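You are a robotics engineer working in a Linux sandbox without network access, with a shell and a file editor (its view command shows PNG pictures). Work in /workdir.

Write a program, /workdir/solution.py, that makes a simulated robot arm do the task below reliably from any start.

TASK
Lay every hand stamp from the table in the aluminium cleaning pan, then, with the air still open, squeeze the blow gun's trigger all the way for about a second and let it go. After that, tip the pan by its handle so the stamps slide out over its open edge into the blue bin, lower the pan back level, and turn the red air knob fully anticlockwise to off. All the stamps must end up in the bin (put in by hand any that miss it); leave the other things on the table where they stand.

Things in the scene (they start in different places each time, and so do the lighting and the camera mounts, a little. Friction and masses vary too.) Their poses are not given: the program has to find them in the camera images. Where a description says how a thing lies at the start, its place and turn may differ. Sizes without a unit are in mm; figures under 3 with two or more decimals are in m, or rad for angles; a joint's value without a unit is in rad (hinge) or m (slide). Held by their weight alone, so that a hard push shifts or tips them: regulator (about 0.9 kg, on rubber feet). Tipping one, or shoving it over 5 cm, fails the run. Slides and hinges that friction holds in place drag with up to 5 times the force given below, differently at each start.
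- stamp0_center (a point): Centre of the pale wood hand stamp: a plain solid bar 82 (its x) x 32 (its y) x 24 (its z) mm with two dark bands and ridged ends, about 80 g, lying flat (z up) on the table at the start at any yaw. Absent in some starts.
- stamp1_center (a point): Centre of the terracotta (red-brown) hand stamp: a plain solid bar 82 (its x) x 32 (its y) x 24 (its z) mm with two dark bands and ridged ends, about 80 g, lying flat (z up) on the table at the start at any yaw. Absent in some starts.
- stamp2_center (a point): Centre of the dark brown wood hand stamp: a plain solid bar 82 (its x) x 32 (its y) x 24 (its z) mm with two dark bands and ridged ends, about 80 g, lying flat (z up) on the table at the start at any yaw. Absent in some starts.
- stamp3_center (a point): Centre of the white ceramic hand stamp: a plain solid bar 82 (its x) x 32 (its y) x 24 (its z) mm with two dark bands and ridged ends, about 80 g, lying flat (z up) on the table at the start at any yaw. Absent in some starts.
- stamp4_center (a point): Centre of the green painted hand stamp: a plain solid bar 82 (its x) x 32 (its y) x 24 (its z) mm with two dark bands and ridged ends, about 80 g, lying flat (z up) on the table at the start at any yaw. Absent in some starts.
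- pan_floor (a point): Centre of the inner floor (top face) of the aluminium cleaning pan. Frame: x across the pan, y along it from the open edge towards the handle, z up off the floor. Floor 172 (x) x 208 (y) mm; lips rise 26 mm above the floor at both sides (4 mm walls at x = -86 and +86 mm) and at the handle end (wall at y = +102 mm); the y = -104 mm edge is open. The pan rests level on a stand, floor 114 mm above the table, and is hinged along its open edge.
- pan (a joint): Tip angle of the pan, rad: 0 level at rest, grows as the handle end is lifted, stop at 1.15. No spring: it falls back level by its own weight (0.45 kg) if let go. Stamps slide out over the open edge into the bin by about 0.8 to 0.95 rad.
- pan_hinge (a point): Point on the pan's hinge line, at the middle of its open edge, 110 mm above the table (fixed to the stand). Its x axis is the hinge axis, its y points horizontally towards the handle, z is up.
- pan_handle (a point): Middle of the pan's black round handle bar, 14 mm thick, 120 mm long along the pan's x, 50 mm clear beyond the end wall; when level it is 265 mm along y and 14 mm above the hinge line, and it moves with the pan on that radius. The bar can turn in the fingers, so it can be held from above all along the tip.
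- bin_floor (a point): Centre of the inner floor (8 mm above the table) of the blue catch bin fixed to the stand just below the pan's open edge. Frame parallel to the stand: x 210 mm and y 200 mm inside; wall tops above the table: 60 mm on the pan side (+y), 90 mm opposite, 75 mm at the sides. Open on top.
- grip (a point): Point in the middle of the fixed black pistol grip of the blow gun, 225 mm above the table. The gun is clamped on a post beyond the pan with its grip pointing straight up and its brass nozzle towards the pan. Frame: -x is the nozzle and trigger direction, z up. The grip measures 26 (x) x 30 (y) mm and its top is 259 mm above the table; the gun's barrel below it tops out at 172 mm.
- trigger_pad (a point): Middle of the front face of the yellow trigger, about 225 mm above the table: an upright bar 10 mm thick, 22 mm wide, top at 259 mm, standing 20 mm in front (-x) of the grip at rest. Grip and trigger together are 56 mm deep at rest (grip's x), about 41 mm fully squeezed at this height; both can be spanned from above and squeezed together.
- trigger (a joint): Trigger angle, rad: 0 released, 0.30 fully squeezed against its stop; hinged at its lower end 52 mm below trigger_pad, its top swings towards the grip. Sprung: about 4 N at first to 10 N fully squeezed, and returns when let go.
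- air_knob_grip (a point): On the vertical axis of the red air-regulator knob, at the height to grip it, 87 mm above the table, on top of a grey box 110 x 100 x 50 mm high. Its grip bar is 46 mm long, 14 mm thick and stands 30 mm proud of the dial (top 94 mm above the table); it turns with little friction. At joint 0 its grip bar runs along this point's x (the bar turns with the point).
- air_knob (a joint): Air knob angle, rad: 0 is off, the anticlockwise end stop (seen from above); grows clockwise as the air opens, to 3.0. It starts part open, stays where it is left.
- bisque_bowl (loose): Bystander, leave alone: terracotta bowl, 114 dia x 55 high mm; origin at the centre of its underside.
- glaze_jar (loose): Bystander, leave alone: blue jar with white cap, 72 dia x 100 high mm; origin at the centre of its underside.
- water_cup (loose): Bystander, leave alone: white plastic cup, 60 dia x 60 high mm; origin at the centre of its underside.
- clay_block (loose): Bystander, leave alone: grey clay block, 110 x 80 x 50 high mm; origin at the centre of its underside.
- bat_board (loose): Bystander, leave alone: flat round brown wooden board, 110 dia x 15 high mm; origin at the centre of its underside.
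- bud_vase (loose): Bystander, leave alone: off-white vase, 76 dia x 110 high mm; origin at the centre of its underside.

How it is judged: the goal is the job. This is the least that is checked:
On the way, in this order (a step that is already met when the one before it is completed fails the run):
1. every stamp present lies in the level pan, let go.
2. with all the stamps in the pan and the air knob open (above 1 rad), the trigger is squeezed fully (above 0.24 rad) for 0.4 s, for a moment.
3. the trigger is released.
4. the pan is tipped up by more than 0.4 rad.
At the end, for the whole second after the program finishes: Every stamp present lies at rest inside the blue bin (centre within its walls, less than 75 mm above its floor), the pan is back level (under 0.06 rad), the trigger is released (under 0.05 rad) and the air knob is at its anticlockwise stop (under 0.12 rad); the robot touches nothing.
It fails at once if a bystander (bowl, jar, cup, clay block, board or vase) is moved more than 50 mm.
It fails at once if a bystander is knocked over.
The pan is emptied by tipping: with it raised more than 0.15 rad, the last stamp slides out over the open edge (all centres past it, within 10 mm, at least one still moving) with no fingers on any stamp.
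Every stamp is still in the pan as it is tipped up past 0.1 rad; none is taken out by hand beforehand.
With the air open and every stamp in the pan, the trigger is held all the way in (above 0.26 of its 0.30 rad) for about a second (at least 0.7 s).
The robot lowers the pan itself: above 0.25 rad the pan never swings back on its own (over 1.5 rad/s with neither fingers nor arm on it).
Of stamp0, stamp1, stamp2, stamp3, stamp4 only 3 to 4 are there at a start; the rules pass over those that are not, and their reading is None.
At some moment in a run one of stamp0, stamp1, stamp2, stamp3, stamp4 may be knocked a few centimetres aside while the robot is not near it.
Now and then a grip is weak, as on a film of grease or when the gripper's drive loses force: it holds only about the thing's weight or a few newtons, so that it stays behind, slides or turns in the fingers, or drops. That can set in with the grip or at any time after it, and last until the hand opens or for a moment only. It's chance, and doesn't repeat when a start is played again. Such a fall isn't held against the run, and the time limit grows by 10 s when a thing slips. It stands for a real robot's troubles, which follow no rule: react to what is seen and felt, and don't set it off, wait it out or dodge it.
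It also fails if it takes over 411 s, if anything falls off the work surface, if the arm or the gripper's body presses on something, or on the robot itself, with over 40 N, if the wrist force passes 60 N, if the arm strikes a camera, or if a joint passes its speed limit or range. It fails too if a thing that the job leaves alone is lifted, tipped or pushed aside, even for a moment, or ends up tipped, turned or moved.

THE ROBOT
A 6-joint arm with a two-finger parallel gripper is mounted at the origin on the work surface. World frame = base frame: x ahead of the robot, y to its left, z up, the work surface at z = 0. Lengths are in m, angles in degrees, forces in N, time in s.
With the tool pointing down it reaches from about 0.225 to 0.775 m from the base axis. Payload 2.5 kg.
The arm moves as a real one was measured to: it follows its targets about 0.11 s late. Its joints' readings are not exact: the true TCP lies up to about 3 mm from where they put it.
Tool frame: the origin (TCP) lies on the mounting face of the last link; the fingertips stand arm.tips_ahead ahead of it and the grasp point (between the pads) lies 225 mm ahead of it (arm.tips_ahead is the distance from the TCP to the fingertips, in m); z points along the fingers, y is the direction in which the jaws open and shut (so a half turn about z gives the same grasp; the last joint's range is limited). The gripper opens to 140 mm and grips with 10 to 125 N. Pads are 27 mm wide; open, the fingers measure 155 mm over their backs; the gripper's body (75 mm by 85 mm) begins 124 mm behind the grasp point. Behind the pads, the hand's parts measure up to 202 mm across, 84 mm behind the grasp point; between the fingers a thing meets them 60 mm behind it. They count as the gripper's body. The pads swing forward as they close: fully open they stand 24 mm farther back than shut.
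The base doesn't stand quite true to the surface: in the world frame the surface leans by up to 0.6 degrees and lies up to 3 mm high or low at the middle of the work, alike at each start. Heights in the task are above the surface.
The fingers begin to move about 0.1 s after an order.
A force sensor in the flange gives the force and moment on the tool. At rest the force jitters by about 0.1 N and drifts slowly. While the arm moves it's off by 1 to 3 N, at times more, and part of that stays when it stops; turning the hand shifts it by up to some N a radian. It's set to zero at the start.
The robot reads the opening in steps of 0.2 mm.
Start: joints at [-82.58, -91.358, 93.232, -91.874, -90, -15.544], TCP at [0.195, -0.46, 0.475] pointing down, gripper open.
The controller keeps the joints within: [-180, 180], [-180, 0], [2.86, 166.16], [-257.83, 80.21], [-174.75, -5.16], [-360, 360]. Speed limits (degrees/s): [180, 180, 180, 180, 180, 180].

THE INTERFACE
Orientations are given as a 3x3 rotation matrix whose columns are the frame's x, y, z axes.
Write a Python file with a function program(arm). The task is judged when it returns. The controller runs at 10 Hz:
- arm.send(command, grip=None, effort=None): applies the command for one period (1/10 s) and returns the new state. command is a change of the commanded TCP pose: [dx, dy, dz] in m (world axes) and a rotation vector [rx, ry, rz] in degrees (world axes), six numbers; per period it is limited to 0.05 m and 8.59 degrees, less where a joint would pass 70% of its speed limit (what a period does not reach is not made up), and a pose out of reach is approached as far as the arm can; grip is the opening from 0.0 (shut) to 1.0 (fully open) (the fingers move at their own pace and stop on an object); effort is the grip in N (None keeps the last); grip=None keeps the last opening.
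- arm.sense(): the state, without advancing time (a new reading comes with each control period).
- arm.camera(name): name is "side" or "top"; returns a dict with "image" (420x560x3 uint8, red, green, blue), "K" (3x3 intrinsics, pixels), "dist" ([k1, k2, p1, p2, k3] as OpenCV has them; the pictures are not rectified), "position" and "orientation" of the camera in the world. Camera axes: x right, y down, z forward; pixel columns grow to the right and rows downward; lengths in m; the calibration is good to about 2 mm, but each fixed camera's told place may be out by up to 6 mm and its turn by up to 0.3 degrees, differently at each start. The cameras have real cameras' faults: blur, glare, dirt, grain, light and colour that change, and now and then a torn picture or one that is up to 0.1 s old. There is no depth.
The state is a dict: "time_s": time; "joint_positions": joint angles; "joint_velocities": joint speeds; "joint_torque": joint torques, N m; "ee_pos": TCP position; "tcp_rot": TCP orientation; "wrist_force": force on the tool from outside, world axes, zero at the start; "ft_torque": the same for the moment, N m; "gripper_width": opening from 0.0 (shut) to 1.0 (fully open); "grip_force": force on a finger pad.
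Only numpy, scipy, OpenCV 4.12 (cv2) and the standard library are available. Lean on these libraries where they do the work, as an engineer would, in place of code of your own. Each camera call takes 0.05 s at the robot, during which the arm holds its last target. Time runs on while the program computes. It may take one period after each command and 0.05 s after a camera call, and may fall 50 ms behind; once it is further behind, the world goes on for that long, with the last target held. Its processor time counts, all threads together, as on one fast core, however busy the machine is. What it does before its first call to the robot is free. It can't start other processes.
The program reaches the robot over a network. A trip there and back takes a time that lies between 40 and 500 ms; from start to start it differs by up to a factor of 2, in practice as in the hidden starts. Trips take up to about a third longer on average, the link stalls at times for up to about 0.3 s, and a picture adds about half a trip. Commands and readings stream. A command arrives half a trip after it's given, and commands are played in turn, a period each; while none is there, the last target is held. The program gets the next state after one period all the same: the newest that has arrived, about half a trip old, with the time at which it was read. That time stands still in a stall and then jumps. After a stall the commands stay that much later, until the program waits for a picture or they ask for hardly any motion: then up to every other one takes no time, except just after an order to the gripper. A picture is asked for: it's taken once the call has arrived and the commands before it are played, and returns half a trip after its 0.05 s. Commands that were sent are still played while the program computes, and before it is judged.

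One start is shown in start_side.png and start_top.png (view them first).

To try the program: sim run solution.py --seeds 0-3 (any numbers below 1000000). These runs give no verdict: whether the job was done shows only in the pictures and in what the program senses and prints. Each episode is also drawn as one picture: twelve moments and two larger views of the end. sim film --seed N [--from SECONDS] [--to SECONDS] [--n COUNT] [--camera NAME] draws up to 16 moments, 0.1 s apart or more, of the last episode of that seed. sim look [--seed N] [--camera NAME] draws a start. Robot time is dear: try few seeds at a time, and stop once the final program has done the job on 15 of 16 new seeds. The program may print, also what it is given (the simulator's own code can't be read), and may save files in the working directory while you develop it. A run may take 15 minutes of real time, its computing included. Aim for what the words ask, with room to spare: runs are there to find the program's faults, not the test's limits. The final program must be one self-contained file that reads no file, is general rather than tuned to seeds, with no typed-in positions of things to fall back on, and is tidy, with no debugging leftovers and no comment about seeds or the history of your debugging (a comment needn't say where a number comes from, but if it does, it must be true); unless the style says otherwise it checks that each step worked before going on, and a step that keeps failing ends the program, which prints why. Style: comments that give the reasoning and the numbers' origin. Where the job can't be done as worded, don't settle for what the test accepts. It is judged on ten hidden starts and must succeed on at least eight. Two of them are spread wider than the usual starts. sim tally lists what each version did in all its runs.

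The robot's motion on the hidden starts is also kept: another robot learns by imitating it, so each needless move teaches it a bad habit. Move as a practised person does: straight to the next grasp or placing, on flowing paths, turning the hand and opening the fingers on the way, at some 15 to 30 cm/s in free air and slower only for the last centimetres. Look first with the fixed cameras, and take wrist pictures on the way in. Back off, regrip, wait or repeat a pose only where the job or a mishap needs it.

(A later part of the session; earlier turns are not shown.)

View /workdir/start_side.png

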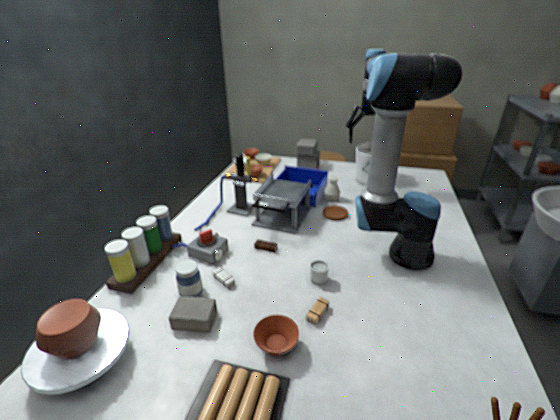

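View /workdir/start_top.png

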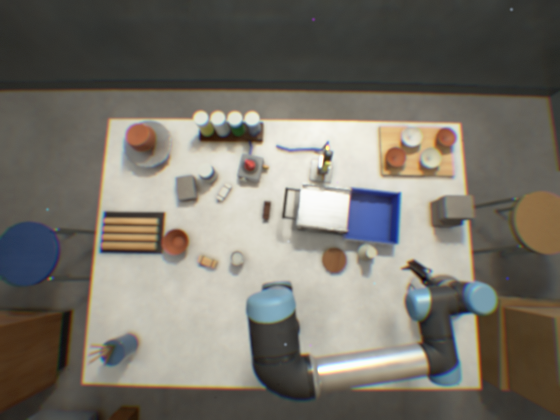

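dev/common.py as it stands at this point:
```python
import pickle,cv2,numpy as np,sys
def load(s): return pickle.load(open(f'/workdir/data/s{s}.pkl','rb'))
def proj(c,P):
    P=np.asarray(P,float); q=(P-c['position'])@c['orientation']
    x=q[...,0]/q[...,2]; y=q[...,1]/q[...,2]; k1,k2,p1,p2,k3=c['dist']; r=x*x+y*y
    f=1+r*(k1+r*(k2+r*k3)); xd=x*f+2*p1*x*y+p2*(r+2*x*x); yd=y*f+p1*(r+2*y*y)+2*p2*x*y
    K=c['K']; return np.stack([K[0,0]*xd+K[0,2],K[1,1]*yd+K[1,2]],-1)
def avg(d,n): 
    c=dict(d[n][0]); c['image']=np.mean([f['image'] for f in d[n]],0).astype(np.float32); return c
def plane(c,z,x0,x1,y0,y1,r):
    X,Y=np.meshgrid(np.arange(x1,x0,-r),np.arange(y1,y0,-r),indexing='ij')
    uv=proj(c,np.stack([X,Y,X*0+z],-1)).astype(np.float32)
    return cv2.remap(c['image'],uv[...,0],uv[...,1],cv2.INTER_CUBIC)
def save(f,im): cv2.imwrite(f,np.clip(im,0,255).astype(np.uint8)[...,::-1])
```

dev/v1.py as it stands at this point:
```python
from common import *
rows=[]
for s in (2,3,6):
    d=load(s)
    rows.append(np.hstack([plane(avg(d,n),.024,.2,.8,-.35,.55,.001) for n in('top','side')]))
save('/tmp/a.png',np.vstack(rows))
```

```bash
cd /workdir/dev; cat > p1.py <<'E'
"""Clean the hand stamps: pan, blow gun, tip into the bin, air off.

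Seeing.   Each thing is a few convex solids. It is found by its outline in the two pictures,
          then placed by drawing the solids and matching the drawing to the pixels. The
          cameras' told places are corrected from each other and from the sight of the fingers.
Moving.   The same solids are the obstacles for choosing grasps and arched paths. The arm is
          stiff (about 50 N/mm downwards) and its readings come late, so it relies on
          clearance and on a gentle grip, not on stopping at a touch.
Checking. Grips are checked by the opening, results by the cameras.

Shapes are written in mm, all else in m and rad. Sizes come from the task; those that it does
not give (stand, post, hoses, bands, finger links) were measured in camera pictures.
"""
import itertools

import cv2
import numpy as np
from scipy.spatial.transform import Rotation

MM = 1e-3
UP = np.array([0.0, 0.0, 1.0])

# All work is in the table's frame. The base leans alike at each start; touching the table with
# the fingertips gave its height in the base frame as -0.4 mm + 0.0072 x + 0.0029 y.
TABLE_ORIGIN = np.array([0.0, 0.0, -0.4 * MM])
TABLE_AXES = Rotation.from_rotvec([0.0029, -0.0072, 0.0]).as_matrix()


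class Failure(Exception):
    """A step that cannot be done, or has failed too often."""


def rot_z(angle):
    c, s = np.cos(angle), np.sin(angle)
    return np.array([[c, -s, 0.0], [s, c, 0.0], [0.0, 0.0, 1.0]])


def wrap(angle, period=2 * np.pi):
    return (angle + period / 2) % period - period / 2


# ------------------------------------------------------------------------------------ shapes

class Part:
    """A convex solid between two rings of corners. Parts of one paint have a like colour."""

    def __init__(self, lower, upper, paint, only_faces=None):
        n = len(lower)
        self.corners = np.vstack([lower, upper]) * MM
        self.paint = paint
        sides = [[i, (i + 1) % n, n + (i + 1) % n, n + i] for i in range(n)]
        faces = sides + [range(n, 2 * n), range(n)]
        shades = [i * 4 // n for i in range(n)] + [4, 5]  # faces that catch the light alike
        keep = only_faces or range(n + 2)
        self.faces = [np.array(faces[i]) for i in keep]
        self.shades = [shades[i] for i in keep]
        a, b, c = self.corners[[face[:3] for face in self.faces]].transpose(1, 0, 2)
        normals = np.cross(b - a, c - a)
        normals *= np.sign(np.sum(normals * (a - self.corners.mean(0)), 1))[:, None]
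        self.normals = normals / np.linalg.norm(normals, axis=1, keepdims=True)
        self.offsets = np.sum(self.normals * a, 1)


def box(x0, x1, y0, y1, z0, z1, paint, only_faces=None, turn=0.0):
    ring = [(x0, y0), (x1, y0), (x1, y1), (x0, y1)]
    lower, upper = (np.array([(x, y, z) for x, y in ring]) @ rot_z(turn).T for z in (z0, z1))
    return Part(lower, upper, paint, only_faces)


def rod(start, end, radius, paint, end_radius=None, sides=8):
    start, end = np.array(start, float), np.array(end, float)
    u, v = np.linalg.svd((end - start)[None])[2][1:]
    t = (np.arange(sides)[:, None] + 0.5) * 2 * np.pi / sides
    ring = (np.cos(t) * u + np.sin(t) * v) * 2 / (1 + np.cos(np.pi / sides))
    return Part(start + radius * ring, end + (end_radius or radius) * ring, paint)


def drum(radius, z0, z1, paint, top_radius=None):
    return rod((0, 0, z0), (0, 0, z1), radius, paint, top_radius, 16)


def hose(*points):
    return [rod(a, b, 4, "hose", sides=4) for a, b in zip(points, points[1:])]


def regulator_parts(bar_turn):
    """Origin under the knob. The gauge faces -x; with the air off the knob's bar lies along x."""
    return [*hose((53, 0, 18), (109, 19, 18), (154, 41, 5), (215, 29, 5)),
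            rod((13, -45, 30), (13, -79, 30), 7, "brass"),
            box(-54, 54, -49, 49, 4, 50, "grey"),
            rod((-54, 22, 31), (-61, 22, 31), 19, "gauge"),
            drum(36, 50, 56, "black"), drum(24, 56, 64, "red"),
            box(-23, 23, -7, 7, 64, 94, "bar", turn=bar_turn)]


# Parts are listed so that later ones cover earlier ones, seen from above.
STAMP = [box(-41, 41, -16, 16, 0, 24, "body"),
         *(box(x - 1.7, x + 1.7, -16, 16, 0, 24, "band", [0, 2, 4]) for x in (-24, 24))]
# Stand, bin and pan; the origin is on the table under the hinge, y points to the handle.
STATION = [box(-95, 95, 0, 215, 0, 10, "plate"),
           box(-105, 105, -213, -13, 0, 8, "blue"), box(-109, 109, -217, -213, 0, 90, "blue"),
           box(105, 109, -213, -13, 0, 75, "blue"), box(-109, -105, -213, -13, 0, 75, "blue"),
           box(-109, 109, -13, -9, 0, 60, "blue"),
           *(box(x - 8, x + 8, 185, 201, 10, 108, "leg") for x in (-78, 78)),
           box(-88, 88, 0, 208, 108, 114, "floor"),
           box(84, 88, 0, 208, 114, 140, "lip"), box(-88, -84, 0, 208, 114, 140, "lip"),
           box(-88, 88, 204, 208, 114, 140, "end"),
           *(rod((x, 208, 124), (x, 265, 124), 5, "black") for x in (-59, 59)),
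           rod((-62, 265, 124), (62, 265, 124), 7, "black")]
# Origin on the table under the pistol grip.
GUN = [*hose((66, 0, 158), (93, 0, 140), (102, 4, 25), (89, 161, 5), (101, 221, 5)),
       box(-46, 53, -47, 47, 0, 13, "plate"), box(-16, 20, -18, 18, 13, 133, "post"),
       box(-20, 24, -22, 22, 133, 150, "clamp"),
       rod((-81, 0, 158), (66, 0, 158), 5, "brass", sides=4),
       rod((-53, 0, 158), (41, 0, 158), 14, "barrel"),
       box(-13, 13, -15, 15, 172, 259, "black"), box(-43, -33, -11, 11, 173, 259, "yellow")]
BOWL = [drum(28, 0, 55, "clay", 57)]
JAR = [drum(36, 0, 45, "body"), drum(36, 45, 84, "blue"), drum(36, 84, 100, "cap")]
CUP = [drum(28, 0, 60, "wall", 30), drum(27, 60, 60.2, "inside"), drum(21, 60, 60.4, "bottom")]
BLOCK = [box(-55, 55, -40, 40, 0, 50, "clay")]
BOARD = [drum(55, 0, 15, "wood")]
VASE = [drum(30, 0, 35, "glaze", 38), drum(38, 35, 80, "glaze", 20), drum(18, 80, 110, "glaze")]

PAN_FLOOR, BIN_FLOOR = 114 * MM, 8 * MM


class Thing:
    """Parts at a pose (x, y, yaw), standing on a surface at height z.

    What is kept of a sighting is the line of sight to the thing's middle, so that the pose
    follows any later correction of the cameras.
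    """

    def __init__(self, parts, pose, z=0.0):
        self.parts, self.z = parts, z
        self.guess = np.array(pose, float)
        self.middle = z + max(part.corners[:, 2].max() for part in parts) / 2
        self.sightings = {}

    def sight(self, camera, pose):
        ray = np.r_[pose[:2], self.middle] - camera.eye
        self.sightings[camera] = ray / np.linalg.norm(ray), pose[2]

    def place_for(self, camera):
        ray = self.sightings[camera][0]
        return (camera.eye + ray * (self.middle - camera.eye[2]) / ray[2])[:2]

    @property
    def pose(self):
        if not self.sightings:
            return self.guess
        # A camera is trusted across its line of sight, not along it.
        weights = {camera: np.eye(2) - np.outer(ray[:2], ray[:2])
                   for camera, (ray, _) in self.sightings.items()}
        place = np.linalg.solve(sum(weights.values()),
                                sum(w @ self.place_for(camera) for camera, w in weights.items()))
        return np.r_[place, np.mean([yaw for _, yaw in self.sightings.values()])]

    @property
    def frame(self):
        pose = self.pose
        return np.r_[pose[:2], self.z], rot_z(pose[2])

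    def at(self, x, y, z):
        """The point of the table's frame that lies at (x, y, z) mm in the thing's own."""
        origin, axes = self.frame
        return origin + axes @ (x, y, z) * MM

    def local(self, points):
        origin, axes = self.frame
        return (points - origin) @ axes

    def distance(self, points, within):
        """From each point to the thing, at most `within`; errs on the short side at corners."""
        local = self.local(points)
        low, high = local.min(0) - within, local.max(0) + within
        distance = np.full(len(points), within)
        for part in self.parts:
            solid = len(part.faces) > 3
            if solid and (part.corners.max(0) > low).all() and (part.corners.min(0) < high).all():
                to_part = (part.normals @ local.T - part.offsets[:, None]).max(0)
                distance = np.minimum(distance, to_part)
        return distance


# ---------------------------------------------------------------------------------- pictures

# Things are searched for in maps of the part of the table that the arm can serve.
CELL = 3 * MM
MAP_CORNER, MAP_SHAPE = np.array([0.12, -0.66]), (236, 440)
GRID = MAP_CORNER + CELL * np.stack(np.mgrid[:MAP_SHAPE[0], :MAP_SHAPE[1]], -1)


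class Camera:
    def __init__(self, name, shot):
        self.name, self.K = name, shot["K"]
        self.eye = (shot["position"] - TABLE_ORIGIN) @ TABLE_AXES
        self.told_eye = self.eye.copy()
        self.axes = TABLE_AXES.T @ shot["orientation"]
        self.blur = {"top": 1.2, "side": 0.8}[name]  # pixels; the top lens is the softer
        self.straighten = cv2.initUndistortRectifyMap(
            self.K, shot["dist"], None, self.K, shot["image"].shape[1::-1], cv2.CV_32FC1)

    def project(self, points):
        p = (points - self.eye) @ self.axes @ self.K.T
        return p[..., :2] / p[..., 2:]

    def to_map(self, image, z):
        """The image as it would lie on the level plane at height z."""
        plane = np.column_stack([(0, CELL, 0), (CELL, 0, 0), np.r_[MAP_CORNER, z] - self.eye])
        return cv2.warpPerspective(image, self.K @ self.axes.T @ plane, MAP_SHAPE[::-1],
                                   flags=cv2.INTER_LINEAR | cv2.WARP_INVERSE_MAP,
                                   borderMode=cv2.BORDER_REPLICATE)


class Picture:
    """Shots averaged, straightened, and scaled so that the table's colour is (1, 1, 1)."""

    def __init__(self, camera, shots, robot):
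        self.camera = camera
        image = np.mean([shot["image"] for shot in shots], 0, dtype=np.float32)
        ring = np.array([[1, 1, 1], [1, 0, 1], [1, 1, 1]], np.uint8)
        image = np.clip(image, cv2.erode(image, ring), cv2.dilate(image, ring))  # stuck pixels
        image = cv2.remap(cv2.GaussianBlur(image, (0, 0), 0.5), *camera.straighten,
                          cv2.INTER_CUBIC)
        table = np.percentile(camera.to_map(image, 0.0)[::4, ::4].reshape(-1, 3), 65, axis=0)
        self.image = np.clip(image / (table + 1), 0, 1.5).astype(np.float32)
        self.robot = robot

    def map(self, z):
        return self.camera.to_map(self.image, z)

    def hidden(self, things, z):
        """The pixels at which the robot or one of the things covers the plane at height z."""
        mask = np.zeros(self.image.shape[:2], np.uint8)
        for thing in [self.robot, *things]:
            origin, axes = thing.frame
            for part in thing.parts:
                corners = part.corners @ axes.T + origin
                if corners[:, 2].max() > z:
                    corners[:, 2] = np.maximum(corners[:, 2], z)
                    outline = cv2.convexHull(self.camera.project(corners).round().astype(np.int32))
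                    cv2.fillConvexPoly(mask, outline, 1)
        return cv2.dilate(mask, np.ones((3, 3), np.uint8)) > 0


class Match:
    """Fits the pose of some parts to one picture by drawing them and comparing.

    Light and shadows are unknown, so each face takes the colour that suits the pixels best
    and the ground is any smooth colour: only the places of the edges decide.
    """

    FINE = 4  # drawn at this many samples a pixel, each way
    SPREAD = 0.08  # a pixel that is off by more than this is a shadow or glare and counts less
    MARGIN = 4  # pixels of ground round the parts

    def __init__(self, picture, parts, pose, z, hidden):
        self.camera, self.parts, self.z = picture.camera, parts, z
        self.pose = np.array(pose, float)
        self.paints = sorted({part.paint for part in parts})
        corners = np.vstack([part.corners for part in parts])
        self.radius = np.abs(corners[:, :2]).max()
        uv = self.camera.project(corners @ rot_z(pose[2]).T + (*pose[:2], z)).astype(int)
        last = np.array(picture.image.shape[1::-1]) - 4
        self.corner = np.clip(uv.min(0) - self.MARGIN - 1, 0, last)
        far = np.maximum(uv.max(0) + self.MARGIN + 3, self.corner + 4)
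        cut = np.s_[self.corner[1]:far[1], self.corner[0]:far[0]]
        self.shape = hidden[cut].shape
        drawn = self.draw(pose)[::self.FINE, ::self.FINE] > 0
        self.visible = np.sum(drawn & ~hidden[cut]) / max(drawn.sum(), 1)
        disc = cv2.getStructuringElement(cv2.MORPH_ELLIPSE, (2 * self.MARGIN + 1,) * 2)
        self.used = (cv2.dilate(drawn.astype(np.uint8), disc) > 0) & ~hidden[cut]
        self.pixels = picture.image[cut][self.used]
        self.weights = np.ones(len(self.pixels), np.float32)
        # The ground is bilinear between knots some 14 pixels apart.
        rows, columns = (
            np.maximum(0, 1 - np.abs(index[:, None] / (n - 1) * spans - np.arange(spans + 1)))
            for index, n in zip(np.nonzero(self.used), self.shape)
            for spans in [int(np.clip(round(n / 14), 1, 5))])
        self.knots = np.hstack([rows * column[:, None] for column in columns.T]).astype(np.float32)

    def draw(self, pose):
        """The label of the face seen at each sample; 0 is the ground."""
        axes, origin = rot_z(pose[2]), np.r_[pose[:2], self.z]
        eye = (self.camera.eye - origin) @ axes
        labels = np.zeros((self.shape[0] * self.FINE, self.shape[1] * self.FINE), np.uint8)
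        for part in self.parts:
            uv = self.camera.project(part.corners @ axes.T + origin) - self.corner
            uv = np.round(((uv + 0.5) * self.FINE - 0.5) * 16).astype(np.int32)
            first = 1 + 6 * self.paints.index(part.paint)
            for i in np.flatnonzero(part.normals @ eye > part.offsets):
                cv2.fillConvexPoly(labels, uv[part.faces[i]], first + part.shades[i], shift=4)
        return labels

    def blurred(self, image):
        return cv2.GaussianBlur(image, (0, 0), self.camera.blur).reshape(*self.shape, -1)[self.used]

    def misfit(self, error):
        """Robust (Cauchy) cost of the errors, and the weight that each pixel earns."""
        squares = np.mean(error ** 2, 1) / self.SPREAD ** 2
        return np.log1p(squares).sum(), 1 / (1 + squares)

    def colour_in(self):
        """Solve for the colours at the present pose and return the cost that remains."""
        (h, w), n = self.shape, 1 + 6 * len(self.paints)
        pixel = (np.arange(h * self.FINE) // self.FINE * w)[:, None] \
            + np.arange(w * self.FINE) // self.FINE
        cover = np.bincount((pixel * n + self.draw(self.pose)).ravel(), minlength=h * w * n)
        cover = cover.reshape(h, w, n).astype(np.float32) / self.FINE ** 2
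        faces = 1 + np.flatnonzero(cover.any((0, 1))[1:])
        cover = self.blurred(np.ascontiguousarray(cover[..., np.r_[0, faces]]))
        self.basis = np.hstack([cover[:, 1:], cover[:, :1] * self.knots])
        # Faces of one paint are tied loosely, or a thin face could take any colour.
        group = np.r_[(faces - 1) // 6, np.full(self.knots.shape[1], -1)]
        same = group[:, None] == group
        tie = 0.26 * np.eye(len(group)) - 0.25 * same / same.sum(1)
        weighted = self.basis.T * self.weights
        self.solver = np.linalg.solve(weighted @ self.basis + tie, weighted)
        colours = self.solver @ self.pixels
        self.palette = np.zeros((n, 4), np.float32)
        self.palette[0, 3], self.palette[faces, :3] = 1, colours[:len(faces)]
        self.ground = self.knots @ colours[len(faces):]
        area = self.basis.sum(0)[:, None] + 1e-6
        self.colours = {name: (colours * area)[group == i].sum(0) / area[group == i].sum()
                        for i, name in [(-1, "ground"), *enumerate(self.paints)] if i in group}
        self.error = self.pixels - self.basis @ colours
        self.cost, self.weights = self.misfit(self.error)
        return self.cost

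    def predict(self, pose):
        fine = np.take(self.palette, self.draw(pose), 0)
        drawn = self.blurred(cv2.resize(fine, self.shape[::-1], interpolation=cv2.INTER_AREA))
        return drawn[:, :3] + drawn[:, 3:] * self.ground

    def refine(self, turn=True, rounds=8):
        """Gauss-Newton on the pose, with the colours projected out."""
        steps = np.diag([2 * MM, 2 * MM, 3 * MM / self.radius])[:3 if turn else 2]
        for _ in range(rounds):
            self.colour_in()
            slopes = np.stack([self.predict(self.pose + s) - self.predict(self.pose - s)
                               for s in steps]) / 2
            slopes -= self.basis @ (self.solver @ slopes)
            weighted = (slopes * self.weights[:, None]).reshape(len(steps), -1)
            normal = weighted @ slopes.reshape(len(steps), -1).T + 1e-3 * np.eye(len(steps))
            move = np.linalg.solve(normal, weighted @ self.error.ravel())
            self.pose += np.clip(1.4 * move, -2.5, 2.5) @ steps  # reweighting makes steps short
            if np.abs(move).max() < 0.1:
                break
        self.colour_in()
        return self

    def explained(self):
        """The share of the cost of bare ground that the parts take away."""
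        weights = np.ones(len(self.pixels))
        for _ in range(3):
            weighted = self.knots.T * weights
            ground = np.linalg.solve(weighted @ self.knots + 1e-3 * np.eye(len(weighted)),
                                     weighted @ self.pixels)
            bare, weights = self.misfit(self.pixels - self.knots @ ground)
        return 1 - (self.cost + 1) / (bare + 1)


def rectangle(a, b):
    return [(-a, -b, a, -b), (a, -b, a, b), (a, b, -a, b), (-a, b, -a, -b)]


def circle(radius):
    t = np.linspace(0, 2 * np.pi, 25)
    ring = radius * np.column_stack([np.cos(t), np.sin(t)])
    return np.hstack([ring[:-1], ring[1:]])


def loosened(score):
    """Forgive a cell or two of disagreement between the cameras."""
    return cv2.GaussianBlur(cv2.dilate(score, np.ones((3, 3), np.uint8)), (0, 0), 1)


def outline_scores(picture, lines, z, yaws):
    """For each yaw and map cell, how well edges run along the lines (mm) at height z: -1 to 1."""
    plane = cv2.GaussianBlur(np.sqrt(picture.map(z) + 0.05), (0, 0), 0.8)
    gx, gy = cv2.Sobel(plane, -1, 0, 1, scale=1 / 8), cv2.Sobel(plane, -1, 1, 0, scale=1 / 8)
    xx, yy, xy = (cv2.transform(a, np.full((1, 3), 1 / 3)) for a in (gx * gx, gy * gy, gx * gy))
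    # The doubled angle of the gradient, so that light on dark and dark on light count alike.
    field = np.stack([xx - yy, 2 * xy]) / (xx + yy + 0.012 ** 2)
    ends = np.array(lines, float).view(complex) * MM
    strokes = [np.linspace(a, b, int(abs(b - a) / (2 * MM))) for a, b in ends]
    points = np.concatenate(strokes)
    across = np.concatenate([np.full(len(s), 1j * np.sign(s[-1] - s[0])) for s in strokes])
    half = int(np.abs(points).max() / CELL) + 2
    scores = []
    for turn in np.exp(1j * np.array(yaws)):
        kernel = np.zeros((2 * half + 1,) * 2, np.complex64)
        cells = np.round(points * turn / CELL)
        np.add.at(kernel, (cells.real.astype(int) + half, cells.imag.astype(int) + half),
                  (across * turn) ** 2 / len(points))
        scores.append(loosened(cv2.filter2D(field[0], -1, kernel.real.copy())
                               + cv2.filter2D(field[1], -1, kernel.imag.copy())))
    return np.stack(scores)


def peaks(scores, yaws, apart=25 * MM):
    """Yield (pose, score) from the best down."""
    best = scores.max(0)
    while best.max() > 0:
        cell = np.unravel_index(best.argmax(), MAP_SHAPE)
        yield np.r_[GRID[cell], yaws[scores[:, cell[0], cell[1]].argmax()]], best[cell]
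        cv2.circle(best, (int(cell[1]), int(cell[0])), int(apart / CELL), 0, -1)


def colour_map(picture, z, measure, size=2.0):
    """A measure of colour, (red, green, blue) -> number, smoothed over `size` cells."""
    value = measure(*cv2.split(cv2.GaussianBlur(picture.map(z), (0, 0), size)))
    return loosened(np.maximum(value, 0))


def redness(r, g, b):
    return (r - 2 * g + 0.8 * b) / (r + g + b + 0.3)  # terracotta scores half of the knob's red


def yellowness(r, g, b):
    return np.minimum(r, g) - b - 0.5 * np.abs(r - g)


def blueness(r, g, b):
    return (b - r) / (r + g + b + 0.15)


def brownness(r, g, b):
    return (r - b) / (r + g + b + 0.15)


def greyness(r, g, b):
    return 1 - 5 * (np.max([r, g, b], 0) - np.min([r, g, b], 0)) / (r + g + b + 0.15)


# ------------------------------------------------------------------------------------- scene

class Scene:
    """Where things are. Built from a top and a side picture, and kept up from later ones."""

    def __init__(self, top, side):
        self.cameras = top.camera, side.camera
        self.fixtures, self.finger_sightings = [], []
        pictures = top, side
        self.station = self.add(pictures, STATION, self.station_guesses(top))
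        self.align_cameras()
        self.find_regulator(pictures)
        self.gun = self.add(pictures, GUN, self.gun_guesses(pictures))
        self.align_cameras()
        for parts, lines, z, colour in ((BOWL, circle(56), 55, brownness),
                                        (JAR, circle(36), 100, None),
                                        (BLOCK, rectangle(54, 39), 50, greyness),
                                        (BOARD, circle(55), 15, brownness),
                                        (CUP, circle(29), 60, greyness),
                                        (VASE, circle(18), 110, greyness)):
            self.find_bystander(pictures, parts, lines, z * MM, colour)

    def add(self, pictures, parts, guesses, turn=True):
        """Fit the parts from each guess and keep the fit that explains most as a fixture."""
        hidden = [picture.hidden([], 0.0) for picture in pictures]

        def fits(poses, rounds):
            return [Match(picture, parts, pose, 0.0, mask).refine(turn, rounds)
                    for picture, pose, mask in zip(pictures, poses, hidden)]

        rough = max((fits([guess] * len(pictures), 4) for guess in guesses),
                    key=lambda matches: sum(match.explained() for match in matches))
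        thing = Thing(parts, rough[0].pose)
        for match in fits([match.pose for match in rough], 8):
            if match.visible > 0.7:
                thing.sight(match.camera, match.pose)
        self.fixtures.append(thing)
        return thing

    def align_cameras(self):
        """Shift the cameras so that they agree on the big things, and with the arm on its fingers.

        Least squares on the two shifts. The told places are good to about 4.5 mm (6 mm and
        0.3 degrees at worst), a fit of a thing to about 2 mm, one of the fingers to 1.5 mm.
        """
        def slope(thing, camera):
            ray = thing.sightings[camera][0]
            block = np.column_stack([np.eye(2), -ray[:2] / ray[2]])
            return np.hstack([block * (camera is other) for other in self.cameras])

        top, side = self.cameras
        rows = [np.eye(6) / 4.5]
        wanted = [np.r_[top.told_eye - top.eye, side.told_eye - side.eye] / 4.5]
        for thing in self.fixtures[:3]:
            if len(thing.sightings) == 2:
                rows.append((slope(thing, top) - slope(thing, side)) / 2)
                wanted.append((thing.place_for(side) - thing.place_for(top)) / 2)
        for fingers in self.finger_sightings:
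            rows.append(slope(fingers, side) / 1.5)
            wanted.append((fingers.guess[:2] - fingers.place_for(side)) / 1.5)
        shift = np.linalg.lstsq(np.vstack(rows), np.concatenate(wanted), rcond=None)[0]
        top.eye, side.eye = top.eye + shift[:3], side.eye + shift[3:]

    @staticmethod
    def station_guesses(top):
        """The bin is the one big blue patch; the pan adjoins one of its four sides."""
        blue = blueness(*cv2.split(top.map(0.07)))
        mask = (blue > 0.5 * cv2.blur(blue, (40, 40)).max()).astype(np.uint8)
        mask = cv2.morphologyEx(mask, cv2.MORPH_OPEN, np.ones((9, 9), np.uint8))
        patches = cv2.findContours(mask, cv2.RETR_EXTERNAL, cv2.CHAIN_APPROX_NONE)[0]
        if not patches:
            raise Failure("the blue bin is not in sight")
        centre, _, angle = cv2.minAreaRect(max(patches, key=cv2.contourArea))
        centre = MAP_CORNER + CELL * np.array(centre[::-1])
        # The handle's frame tells which side, and makes the guess exact.
        yaws = wrap(-np.radians(angle) + np.arange(4)[:, None] * np.pi / 2
                    + np.radians([-6, -3, 0, 3, 6])).ravel()
        frame = [(-60, 0, 60, 0), (-59, 0, -59, -50), (59, 0, 59, -50)]
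        scores = outline_scores(top, frame, 0.124, yaws)
        for score, yaw in zip(scores, yaws):
            score *= np.linalg.norm(GRID - centre - 0.378 * rot_z(yaw)[:2, 1], axis=2) < 0.03
        guesses = []
        for handle, _ in itertools.islice(peaks(scores, yaws), 2):
            along = handle[:2] - centre
            yaw = np.arctan2(-along[0], along[1])
            guesses.append(np.r_[handle[:2] - 0.265 * rot_z(yaw)[:2, 1], yaw])
        if not guesses:
            raise Failure("the pan's handle is not in sight")
        return guesses

    def gun_guesses(self, pictures):
        """Only the trigger is yellow at its height in both maps; the nozzle faces the pan."""
        score = np.prod([colour_map(picture, 0.235, yellowness) for picture in pictures], 0)
        pan = self.station.at(0, 104, 0)[:2]
        score *= np.linalg.norm(GRID - pan, axis=2) < 0.32
        guesses = []
        for trigger, _ in itertools.islice(peaks(score[None], [0.0]), 2):
            for yaw in self.station.pose[2] + np.arange(-0.6, 0.61, 0.15):
                guesses.append(np.r_[trigger[:2] + 38 * MM * rot_z(yaw)[:2, 0], yaw])
        if not guesses:
            raise Failure("the blow gun is not in sight")
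        return self.likeliest(pictures, GUN, guesses)

    def find_regulator(self, pictures):
        score = sum(outline_scores(picture, circle(30), 0.058, [0.0]) for picture in pictures)
        score = np.maximum(score, 0) ** 2
        score *= np.prod([colour_map(picture, 0.075, redness) for picture in pictures], 0)
        knob = next(peaks(score, [0.0]), None)
        if knob is None:
            raise Failure("the air knob is not in sight")
        parts = regulator_parts(0.0)[:-1]
        guesses = [np.r_[knob[0][:2], yaw] for yaw in np.radians(np.arange(-90, 91, 10))]
        self.regulator = self.add(pictures, parts, self.likeliest(pictures, parts, guesses))
        self.read_knob(pictures[1])
        self.fixtures.pop()
        self.regulator = self.add(pictures, self.regulator.parts, [self.regulator.pose])

    @staticmethod
    def likeliest(pictures, parts, guesses, count=2):
        hidden = np.zeros(pictures[0].image.shape[:2], bool)
        return sorted(guesses, key=lambda guess: -sum(
            Match(picture, parts, guess, 0.0, hidden).refine(rounds=0).explained()
            for picture in pictures))[:count]

    def read_knob(self, side):
        """Find the turn of the knob's bar on its box, 0 to pi, from its shape in the side view."""
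        regulator = self.regulator
        pose = np.r_[regulator.place_for(side.camera), regulator.pose[2]]
        knob = [drum(36, 50, 56, "black"), drum(24, 56, 94, "red")]
        match = Match(side, knob, pose, 0.0, side.hidden([], 0.1))
        body = regulator_parts(0.0)[-5:-1]
        match.paints = sorted({"bar", *(part.paint for part in body)})

        def cost(turn):
            match.parts = [*body, box(-23, 23, -7, 7, 64, 94, "bar", turn=turn)]
            match.weights[:] = 1
            return match.colour_in()

        turn = min(np.arange(0, np.pi, 0.15), key=cost)
        cost(turn)
        match.refine(turn=False, rounds=3)
        self.bar_turn = min(turn + np.arange(-0.3, 0.31, 0.04), key=cost) % np.pi
        regulator.parts = regulator_parts(self.bar_turn)

    def free_cells(self, z, radius, things):
        """Map cells that are at least `radius` from the things, at height z."""
        coarse = GRID[::2, ::2].reshape(-1, 2)
        points = np.column_stack([coarse, np.full(len(coarse), z)])
        free = np.ones(len(points), bool)
        for thing in things:
            near = np.abs(coarse - thing.pose[:2]).max(1) < (0.36 if thing is self.station else 0.2)
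            if near.any():
                free[near] &= thing.distance(points[near], radius + MM) > radius
        return free.reshape(-1, MAP_SHAPE[1] // 2).repeat(2, 0).repeat(2, 1)

    def seen_scores(self, pictures, lines, z, yaws, masks):
        """Outline scores, averaged over the cameras that have a view of each cell."""
        size = max(2, int(np.abs(lines).max() * MM / CELL * 1.5))
        views = [cv2.blur(picture.camera.to_map(np.float32(~mask), z), (size, size)) ** 3
                 for picture, mask in zip(pictures, masks)]
        total = sum(view * outline_scores(picture, lines, z, yaws)
                    for picture, view in zip(pictures, views))
        return total / np.maximum(sum(views), 0.5 + 0.35 * len(views))

    def find_bystander(self, pictures, parts, lines, z, colour):
        top, side = pictures
        yaws = np.radians(np.arange(0, 180, 10)) if parts is BLOCK else [0.0]
        masks = [picture.hidden(self.fixtures, z) for picture in pictures]
        scores = self.seen_scores(pictures, lines, z, yaws, masks)
        scores *= self.free_cells(0.03, 0.02, self.fixtures) & self.free_cells(0.11, 0.02, [self.station])
        if colour is None:
            # The jar's white cap hardly shows, but its blue band faces the side camera.
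            towards = side.camera.eye[:2] - GRID
            towards *= 36 * MM / CELL / np.linalg.norm(towards, axis=2, keepdims=True)
            cells = ((GRID - MAP_CORNER) / CELL + towards).astype(np.float32)
            blue = cv2.remap(colour_map(side, 0.065, blueness, 4), cells[..., 1], cells[..., 0], cv2.INTER_LINEAR)
            scores *= np.minimum(blue / 0.15, 1)
        else:
            scores *= np.minimum(colour_map(top, z, colour, 4) / (0.12 if colour is brownness else 0.7), 1)
        guesses = [pose for pose, _ in itertools.islice(peaks(scores, yaws), 3)]
        self.dbg = getattr(self, 'dbg', []) + [[(p.round(2)[:2], round(float(s), 2)) for p, s in itertools.islice(peaks(scores, yaws), 2)]]
        self.add(pictures, parts, guesses[:1], turn=parts is BLOCK)
E
cat > h.py <<'E'
import os
os.environ['OMP_NUM_THREADS']=os.environ['OPENBLAS_NUM_THREADS']='1'
import pickle,cv2,numpy as np,time,sys
cv2.setNumThreads(1)
np.set_printoptions(precision=3,suppress=True,linewidth=220)
from multiprocessing import Pool
from common import load,save
def draw(S,pic,things,crop,k=2):
    (u0,u1,v0,v1)=crop
    im=cv2.resize((pic.image[v0:v1,u0:u1]/1.2).clip(0,1)**.8*255,None,fx=k,fy=k,interpolation=cv2.INTER_CUBIC).clip(0,255).astype(np.uint8)
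    for t in things:
        o,A=t.frame
        col=(255,0,255) if t.parts is S.STAMP else (0,255,0)
        for p in t.parts:
            uv=((pic.camera.project(p.corners@A.T+o)-(u0,v0)+.5)*k-.5)*8
            cv2.polylines(im,[cv2.convexHull(uv.round().astype(np.int32))],True,col,1,cv2.LINE_AA,3)
    return im
E
cat > p2.py <<'E'
def robot_thing(joints):
    """The arm's links as thick rods, for telling what it hides. The link lengths are a UR5e's."""
    links = zip(np.radians(joints), (162.5, 0, 0, 133.3, 99.7, 99.6), (0, -425, -392.2, 0, 0, 0),
                (90, 0, 0, 90, -90, 0))
    origin, axes, frames = np.zeros(3), rot_z(np.pi), []
    for angle, along, across, twist in links:
        axes = axes @ rot_z(angle)
        origin = origin + axes @ (across, 0, along)
        axes = axes @ Rotation.from_euler("x", twist, degrees=True).as_matrix()
        frames.append((origin, axes[:, 2]))
    (shoulder, out), (elbow, _), (wrist1, _), (wrist2, down), (wrist3, ahead), (tcp, _) = frames
    rods = [((0, 0, 0), shoulder, 85), (shoulder - 70 * out, shoulder + 215 * out, 75),
            (shoulder + 138 * out, elbow + 138 * out, 60), (elbow - 60 * out, elbow + 215 * out, 70),
            (elbow, wrist1, 52), (wrist1 - 65 * out, wrist2, 52),
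            (wrist2 - 65 * down, wrist3, 52), (wrist3 - 65 * ahead, tcp + 101 * ahead, 52)]
    return Thing([rod(a, b, radius, "arm") for a, b, radius in rods], (0, 0, 0))
E
cat > t3.py <<'E'
from h import *
import types
S=types.ModuleType('S'); exec(open('p1.py').read()+open('p2.py').read(),S.__dict__)
def scene(s):
    d=load(s); rob=S.robot_thing(d['s']['joint_positions'])
    P=[S.Picture(S.Camera(n,d[n][0]),d[n][:2],rob) for n in('top','side')]
    return P,S.Scene(*P)
def job(s):
    t=time.time(); P,sc=scene(s); t=time.time()-t
    dis=[np.linalg.norm(x.place_for(sc.cameras[0])-x.place_for(sc.cameras[1]))*1e3 if len(x.sightings)==2 else -1 for x in sc.fixtures]
    dy=[np.degrees(np.diff([v[1] for v in x.sightings.values()]))[0] for x in sc.fixtures[:3]]
    txt=f'{s} {t:.1f}s dis {np.round(dis).astype(int)} dyaw {np.round(dy,1)} bar {sc.bar_turn:.2f} '+' '.join(f'{d[0][1]}/{d[-1][1]}' for d in sc.dbg)
    im=draw(S,P[0],sc.fixtures+[P[0].robot],(140,440,120,320),1.5); cv2.putText(im,str(s),(5,20),0,.7,(255,0,0),2)
    return txt,im,[x.pose for x in sc.fixtures]
if __name__=='__main__':
    R=Pool(4).map(job,range(60))
    for r in R: print(r[0])
    A=np.array([r[2] for r in R]); print(A.min(0)); print(A.max(0))
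    save('/tmp/a.png',np.vstack([np.hstack([r[1] for r in R[i*4:i*4+4]]) for i in range(3)]))
E
python3 t3.py
```

View /tmp/a.png

```text
0 6.4s dis [ 2  7  4 11 19  9 10  3  9] dyaw [ 0.1 -2.7  0.7] bar 1.75 0.77/0.57 0.39/0.22 0.59/0.35 0.79/0.46 0.45/0.34 0.45/0.37
1 4.8s dis [ 1  1  1  1 32  7  6  3 15] dyaw [-0.1 -1.   0.8] bar 1.86 0.87/0.48 0.3/0.24 0.62/0.43 0.87/0.5 0.6/0.39 0.38/0.38
2 6.1s dis [ 1  1  1  1 17  6  2  9 12] dyaw [ 0.2 -2.6 -0.2] bar 1.71 0.84/0.44 0.27/0.26 0.72/0.44 0.84/0.48 0.51/0.4 0.35/0.35
3 5.9s dis [ 3  5  2  5  7  4  3  6 25] dyaw [ 0.7 -3.3  1.2] bar 0.85 0.83/0.53 0.41/0.25 0.63/0.33 0.73/0.47 0.54/0.36 0.45/0.39
4 6.3s dis [ 2  4  2  6 14  6 -1  8  4] dyaw [ 0.5 -2.5  0.9] bar 0.58 0.89/0.72 0.32/0.29 0.58/0.39 0.72/0.4 0.55/0.42 0.42/0.38
5 5.7s dis [ 2  1  1  7 23  5  4 10 24] dyaw [ 0.5 -1.3 -0.4] bar 0.17 0.85/0.37 0.27/0.24 0.42/0.35 0.82/0.56 0.39/0.37 0.38/0.38
6 6.1s dis [ 3  2  4  4 14  3 -1  7  3] dyaw [ 0.3 -2.3  0.4] bar 1.18 0.82/0.68 0.31/0.26 0.53/0.38 0.86/0.53 0.56/0.47 0.46/0.42
7 6.9s dis [ 2  2  1  6 16  3 -1  6  6] dyaw [ 0.6 -3.5  0.8] bar 1.18 0.88/0.65 0.25/0.23 0.59/0.39 0.64/0.41 0.49/0.37 0.41/0.34
8 6.3s dis [ 1  1  2  2  7  3  6  3 20] dyaw [ 0.5 -0.5  0.6] bar 1.37 0.88/0.52 0.35/0.28 0.51/0.36 0.9/0.61 0.39/0.33 0.44/0.36
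9 5.0s dis [ 1  3  2  5 17  4  3  8  6] dyaw [ 0.9 -1.4  0.4] bar 1.22 0.82/0.41 0.34/0.24 0.62/0.46 0.85/0.43 0.36/0.35 0.34/0.33
10 6.4s dis [ 0  2  2  5 16  3 -1  5 46] dyaw [ 0.  -2.   0.5] bar 0.77 0.88/0.72 0.57/0.29 0.59/0.44 0.73/0.46 0.44/0.41 0.36/0.35
11 6.1s dis [ 3  2  3  3 17  6 14  9 19] dyaw [ 0.3 -1.  -0.4] bar 1.37 0.85/0.38 0.27/0.23 0.58/0.34 0.49/0.34 0.39/0.35 0.4/0.39
12 5.3s dis [ 1  1  1  8  4  5 -1  5 17] dyaw [0.8 0.1 0.5] bar 1.26 0.81/0.7 0.55/0.35 0.45/0.38 0.81/0.39 0.6/0.45 0.44/0.39
13 5.2s dis [ 2  1  3  2  3  1  7 11 11] dyaw [  0.2 -10.7  -0.9] bar 2.16 0.65/0.51 0.28/0.26 0.74/0.44 0.88/0.51 0.53/0.39 0.56/0.4
14 6.2s dis [ 2  1  0  4 23  3 -1  5  7] dyaw [ 0.1 -0.3  0.4] bar 2.71 0.83/0.62 0.29/0.28 0.66/0.42 0.67/0.4 0.59/0.4 0.46/0.43
15 5.9s dis [ 1  2  1  5  5  4  5  4 24] dyaw [ 0.2 -0.  -0.2] bar 1.37 0.9/0.66 0.44/0.27 0.55/0.39 0.87/0.5 0.6/0.46 0.44/0.42
16 5.9s dis [ 1  1  1  4 26  3  6 15 15] dyaw [ 0.4  5.6 -0. ] bar 1.41 0.87/0.61 0.26/0.25 0.5/0.39 0.86/0.55 0.53/0.5 0.47/0.44
17 7.2s dis [ 2  1  3  1 20  5  5  3 12] dyaw [ 0.1 -1.6  0.3] bar 1.10 0.83/0.6 0.27/0.27 0.66/0.37 0.81/0.38 0.6/0.46 0.35/0.35
18 6.6s dis [ 1  2  2  2 19  5  5  9  9] dyaw [ 0.5 -2.3  0.4] bar 1.33 0.87/0.61 0.27/0.25 0.49/0.38 0.86/0.38 0.37/0.36 0.43/0.4
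19 6.0s dis [ 0  1  1  3  4 16  7  6 22] dyaw [-0.  -1.5  0.2] bar 1.18 0.87/0.53 0.37/0.3 0.48/0.45 0.7/0.42 0.58/0.45 0.44/0.42
20 6.0s dis [ 1  1  1  4  3  3 -1 -1 26] dyaw [ 0.7 -0.8 -0.5] bar 1.52 0.91/0.73 0.59/0.25 0.56/0.35 0.82/0.42 0.44/0.39 0.52/0.43
21 6.4s dis [ 1  2  2  3 16  9  9  7  6] dyaw [ 0.4 -1.1  0.5] bar 0.82 0.87/0.43 0.34/0.23 0.65/0.42 0.73/0.41 0.54/0.35 0.33/0.31
22 6.0s dis [ 2  3  1  6 11  5 10  9 11] dyaw [ 0.9 -2.4  1.8] bar 1.48 0.88/0.42 0.43/0.21 0.65/0.43 0.79/0.47 0.44/0.43 0.42/0.35
23 7.0s dis [4 4 2 8 8 8 9 4 7] dyaw [1.2 0.2 1.2] bar 1.26 0.87/0.56 0.38/0.33 0.59/0.42 0.76/0.36 0.58/0.36 0.48/0.39
24 5.1s dis [ 2  2  3  2 11  3  2  9  5] dyaw [ 0.4 -1.2  0.1] bar 1.48 0.88/0.46 0.29/0.25 0.67/0.41 0.88/0.52 0.48/0.42 0.4/0.34
25 6.6s dis [ 4  2  2 10  3  3 -1  6 10] dyaw [0.1 0.3 0.7] bar 1.56 0.83/0.56 0.41/0.24 0.49/0.36 0.65/0.39 0.5/0.4 0.42/0.39
26 6.8s dis [ 2  3  3  5 19  6 -1  8  4] dyaw [ 0.8 -1.8  0.2] bar 1.67 0.87/0.72 0.3/0.25 0.61/0.38 0.87/0.5 0.49/0.45 0.39/0.34
27 5.6s dis [ 0  2  1  5  4  5 -1  5 -1] dyaw [ 0.5 -1.6 -0.1] bar 1.44 0.88/0.7 0.28/0.24 0.6/0.36 0.76/0.4 0.63/0.38 0.43/0.42
28 7.2s dis [ 1  3  3 10 26  2 -1  5  5] dyaw [0.1 7.2 0. ] bar 2.19 0.84/0.56 0.23/0.23 0.51/0.39 0.61/0.41 0.59/0.43 0.42/0.39
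29 6.5s dis [ 3  2  1  3 12  6  1  7 35] dyaw [-0.3 -2.9  0.4] bar 0.09 0.87/0.56 0.26/0.23 0.67/0.39 0.82/0.51 0.47/0.38 0.42/0.39
30 6.6s dis [ 1  1  2  5 41  2  6  6 28] dyaw [0.1 0.4 0.8] bar 0.84 0.9/0.46 0.31/0.26 0.58/0.41 0.75/0.46 0.64/0.47 0.44/0.44
31 6.1s dis [ 2  4  4  4 11  4  9  5  8] dyaw [ 0.6 -1.2  1.3] bar 1.33 0.87/0.54 0.45/0.28 0.49/0.35 0.89/0.5 0.52/0.44 0.63/0.38
32 7.6s dis [ 0  2  2  3 22  4  4  3 37] dyaw [ 0.5 -1.1  0.1] bar 1.48 0.81/0.45 0.26/0.22 0.67/0.47 0.88/0.53 0.54/0.37 0.44/0.36
33 7.7s dis [5 4 1 5 5 1 8 3 2] dyaw [0.1 7.3 0.2] bar 3.06 0.88/0.48 0.49/0.23 0.63/0.37 0.77/0.46 0.51/0.39 0.73/0.51
34 5.8s dis [ 3  2  1 12 20  4  2  2 12] dyaw [ 0.6  0.9 -0.2] bar 1.18 0.88/0.44 0.3/0.27 0.51/0.38 0.58/0.41 0.62/0.46 0.43/0.39
35 6.2s dis [ 0  2  1  1 11  5  8  2  5] dyaw [ 0.3 -1.8  0.5] bar 0.69 0.87/0.61 0.41/0.29 0.59/0.42 0.87/0.47 0.6/0.4 0.56/0.38
36 5.9s dis [ 2  2  1  6 26  3 -1  6  7] dyaw [ 0.7 -0.7  1. ] bar 1.93 0.89/0.69 0.25/0.24 0.56/0.46 0.68/0.35 0.62/0.42 0.44/0.39
37 5.5s dis [ 1  2  3  5  9  4  2  4 16] dyaw [ 0.6 -0.8  0.3] bar 1.63 0.8/0.57 0.36/0.31 0.57/0.39 0.79/0.45 0.38/0.32 0.4/0.38
38 6.0s dis [ 2  2  0  9 16  1  5  5  7] dyaw [ 0.7 -2.   0.7] bar 1.25 0.9/0.47 0.3/0.22 0.58/0.42 0.78/0.5 0.64/0.46 0.44/0.41
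39 6.6s dis [ 3  2  1  9 16  2 -1  5  6] dyaw [ 0.4 -1.1  0.2] bar 0.54 0.81/0.41 0.38/0.28 0.51/0.4 0.4/0.36 0.57/0.4 0.46/0.42
40 6.3s dis [ 2  2  2  5 15  3 -1 13 10] dyaw [-0.2 -1.7 -0.4] bar 1.63 0.87/0.69 0.38/0.23 0.65/0.41 0.84/0.45 0.55/0.42 0.38/0.33
41 6.1s dis [ 1  1  1  9  5  5 -1  4 25] dyaw [ 1.  -0.8  1.4] bar 2.45 0.82/0.43 0.36/0.25 0.57/0.32 0.49/0.32 0.55/0.43 0.39/0.38
42 5.9s dis [ 2  2  2  9  3  5 10  9 16] dyaw [ 1.2 -1.   1.1] bar 1.33 0.81/0.45 0.37/0.24 0.53/0.36 0.7/0.41 0.56/0.46 0.36/0.34
43 6.3s dis [ 4  1  3  7 22  7  0  5 28] dyaw [ 0.2 -2.3 -0.3] bar 1.63 0.88/0.41 0.21/0.19 0.59/0.4 0.84/0.53 0.64/0.4 0.37/0.37
44 6.9s dis [ 2  4  2  3  3  4  4  4 39] dyaw [ 0.3 -2.3 -0. ] bar 1.48 0.81/0.62 0.32/0.21 0.66/0.36 0.82/0.5 0.48/0.45 0.46/0.32
45 7.2s dis [ 0  2  2  5 17  1  3  3  6] dyaw [ 0.5 -1.6  1. ] bar 1.67 0.87/0.55 0.32/0.22 0.57/0.4 0.84/0.52 0.49/0.42 0.44/0.37
46 7.1s dis [ 4  3  1  8 13  1  8  9  5] dyaw [0.3 5.8 0.8] bar 2.75 0.82/0.44 0.45/0.24 0.57/0.36 0.87/0.61 0.56/0.39 0.45/0.38
47 5.9s dis [ 1  2  2  2  9  9  2  8 35] dyaw [ 0.4 -2.3  0.8] bar 1.25 0.86/0.46 0.24/0.24 0.62/0.38 0.75/0.47 0.5/0.46 0.49/0.38
48 7.1s dis [ 3  5  1  4  7  5  1 28  4] dyaw [ 0.6 -2.4  0.9] bar 0.96 0.86/0.44 0.46/0.27 0.71/0.41 0.84/0.47 0.49/0.48 0.44/0.39
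49 6.3s dis [ 0  1  1  4 14  6  6  8 15] dyaw [ 0.7 -2.1 -1.3] bar 0.13 0.85/0.41 0.27/0.22 0.63/0.41 0.72/0.45 0.53/0.4 0.4/0.39
50 5.8s dis [ 0  0  0  7 20  3 -1 14  1] dyaw [ 0.2 -1.   0.3] bar 0.51 0.85/0.66 0.31/0.29 0.55/0.35 0.76/0.47 0.51/0.5 0.42/0.39
51 6.3s dis [ 2  3  3  4 13  6  7  5  1] dyaw [ 0.7 -1.7  0.9] bar 1.48 0.86/0.59 0.38/0.23 0.62/0.36 0.86/0.48 0.54/0.35 0.37/0.36
52 5.8s dis [ 3  1  2  8  5  3  5 -1 29] dyaw [-0.4 -1.1  0.2] bar 1.26 0.85/0.61 0.44/0.26 0.6/0.43 0.83/0.48 0.59/0.57 0.37/0.36
53 6.9s dis [ 1  0  1  7 28  5  5  6 23] dyaw [ 0.2  4.2 -0.4] bar 1.63 0.83/0.46 0.37/0.24 0.58/0.42 0.81/0.55 0.62/0.51 0.54/0.43
54 6.1s dis [ 3  2  1  7  1  6 12 16 15] dyaw [ 0.1 -1.8  0.4] bar 2.39 0.86/0.42 0.34/0.27 0.58/0.37 0.86/0.37 0.36/0.31 0.43/0.38
55 6.3s dis [ 2  2  2  3 21  5  3  5  7] dyaw [-0.2 -1.8  0.5] bar 1.48 0.88/0.56 0.25/0.25 0.65/0.43 0.82/0.51 0.53/0.39 0.4/0.38
56 5.9s dis [ 3  1  3  6 10  4  7  8  2] dyaw [ 0.5 -2.2  1. ] bar 2.87 0.78/0.37 0.3/0.24 0.54/0.38 0.82/0.42 0.36/0.35 0.57/0.41
57 6.3s dis [ 1  2  2  4 19  4 -1  4  6] dyaw [ 0.6 -1.3  0.3] bar 1.33 0.89/0.74 0.26/0.24 0.6/0.44 0.83/0.41 0.49/0.38 0.36/0.34
58 5.6s dis [ 3  1  2  2 22  4  5  3  2] dyaw [-0.  -1.8 -0.1] bar 1.22 0.88/0.67 0.33/0.24 0.58/0.35 0.82/0.5 0.42/0.38 0.52/0.36
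59 6.4s dis [ 2  3  1  2 10  4 11  7  8] dyaw [ 0.6 -0.9  0.6] bar 1.75 0.88/0.39 0.39/0.29 0.63/0.41 0.75/0.43 0.5/0.39 0.35/0.34
[[ 0.401 -0.395 -0.123]
 [ 0.559  0.009 -1.878]
 [ 0.598 -0.299 -0.3  ]
 [ 0.185  0.328  0.   ]
 [ 0.343 -0.664  0.   ]
 [ 0.503 -0.666 -0.077]
 [ 0.169 -0.365  0.   ]
 [ 0.231 -0.39   0.   ]
 [ 0.233 -0.436  0.   ]]
[[ 0.521 -0.15   0.114]
 [ 0.708  0.262  1.7  ]
 [ 0.703 -0.029  0.283]
 [ 0.395  0.54   0.   ]
 [ 0.759  0.403  0.   ]
 [ 0.678  0.64   3.021]
 [ 0.333 -0.187  0.   ]
 [ 0.664  0.372  0.   ]
 [ 0.811  0.516  0.   ]]
```

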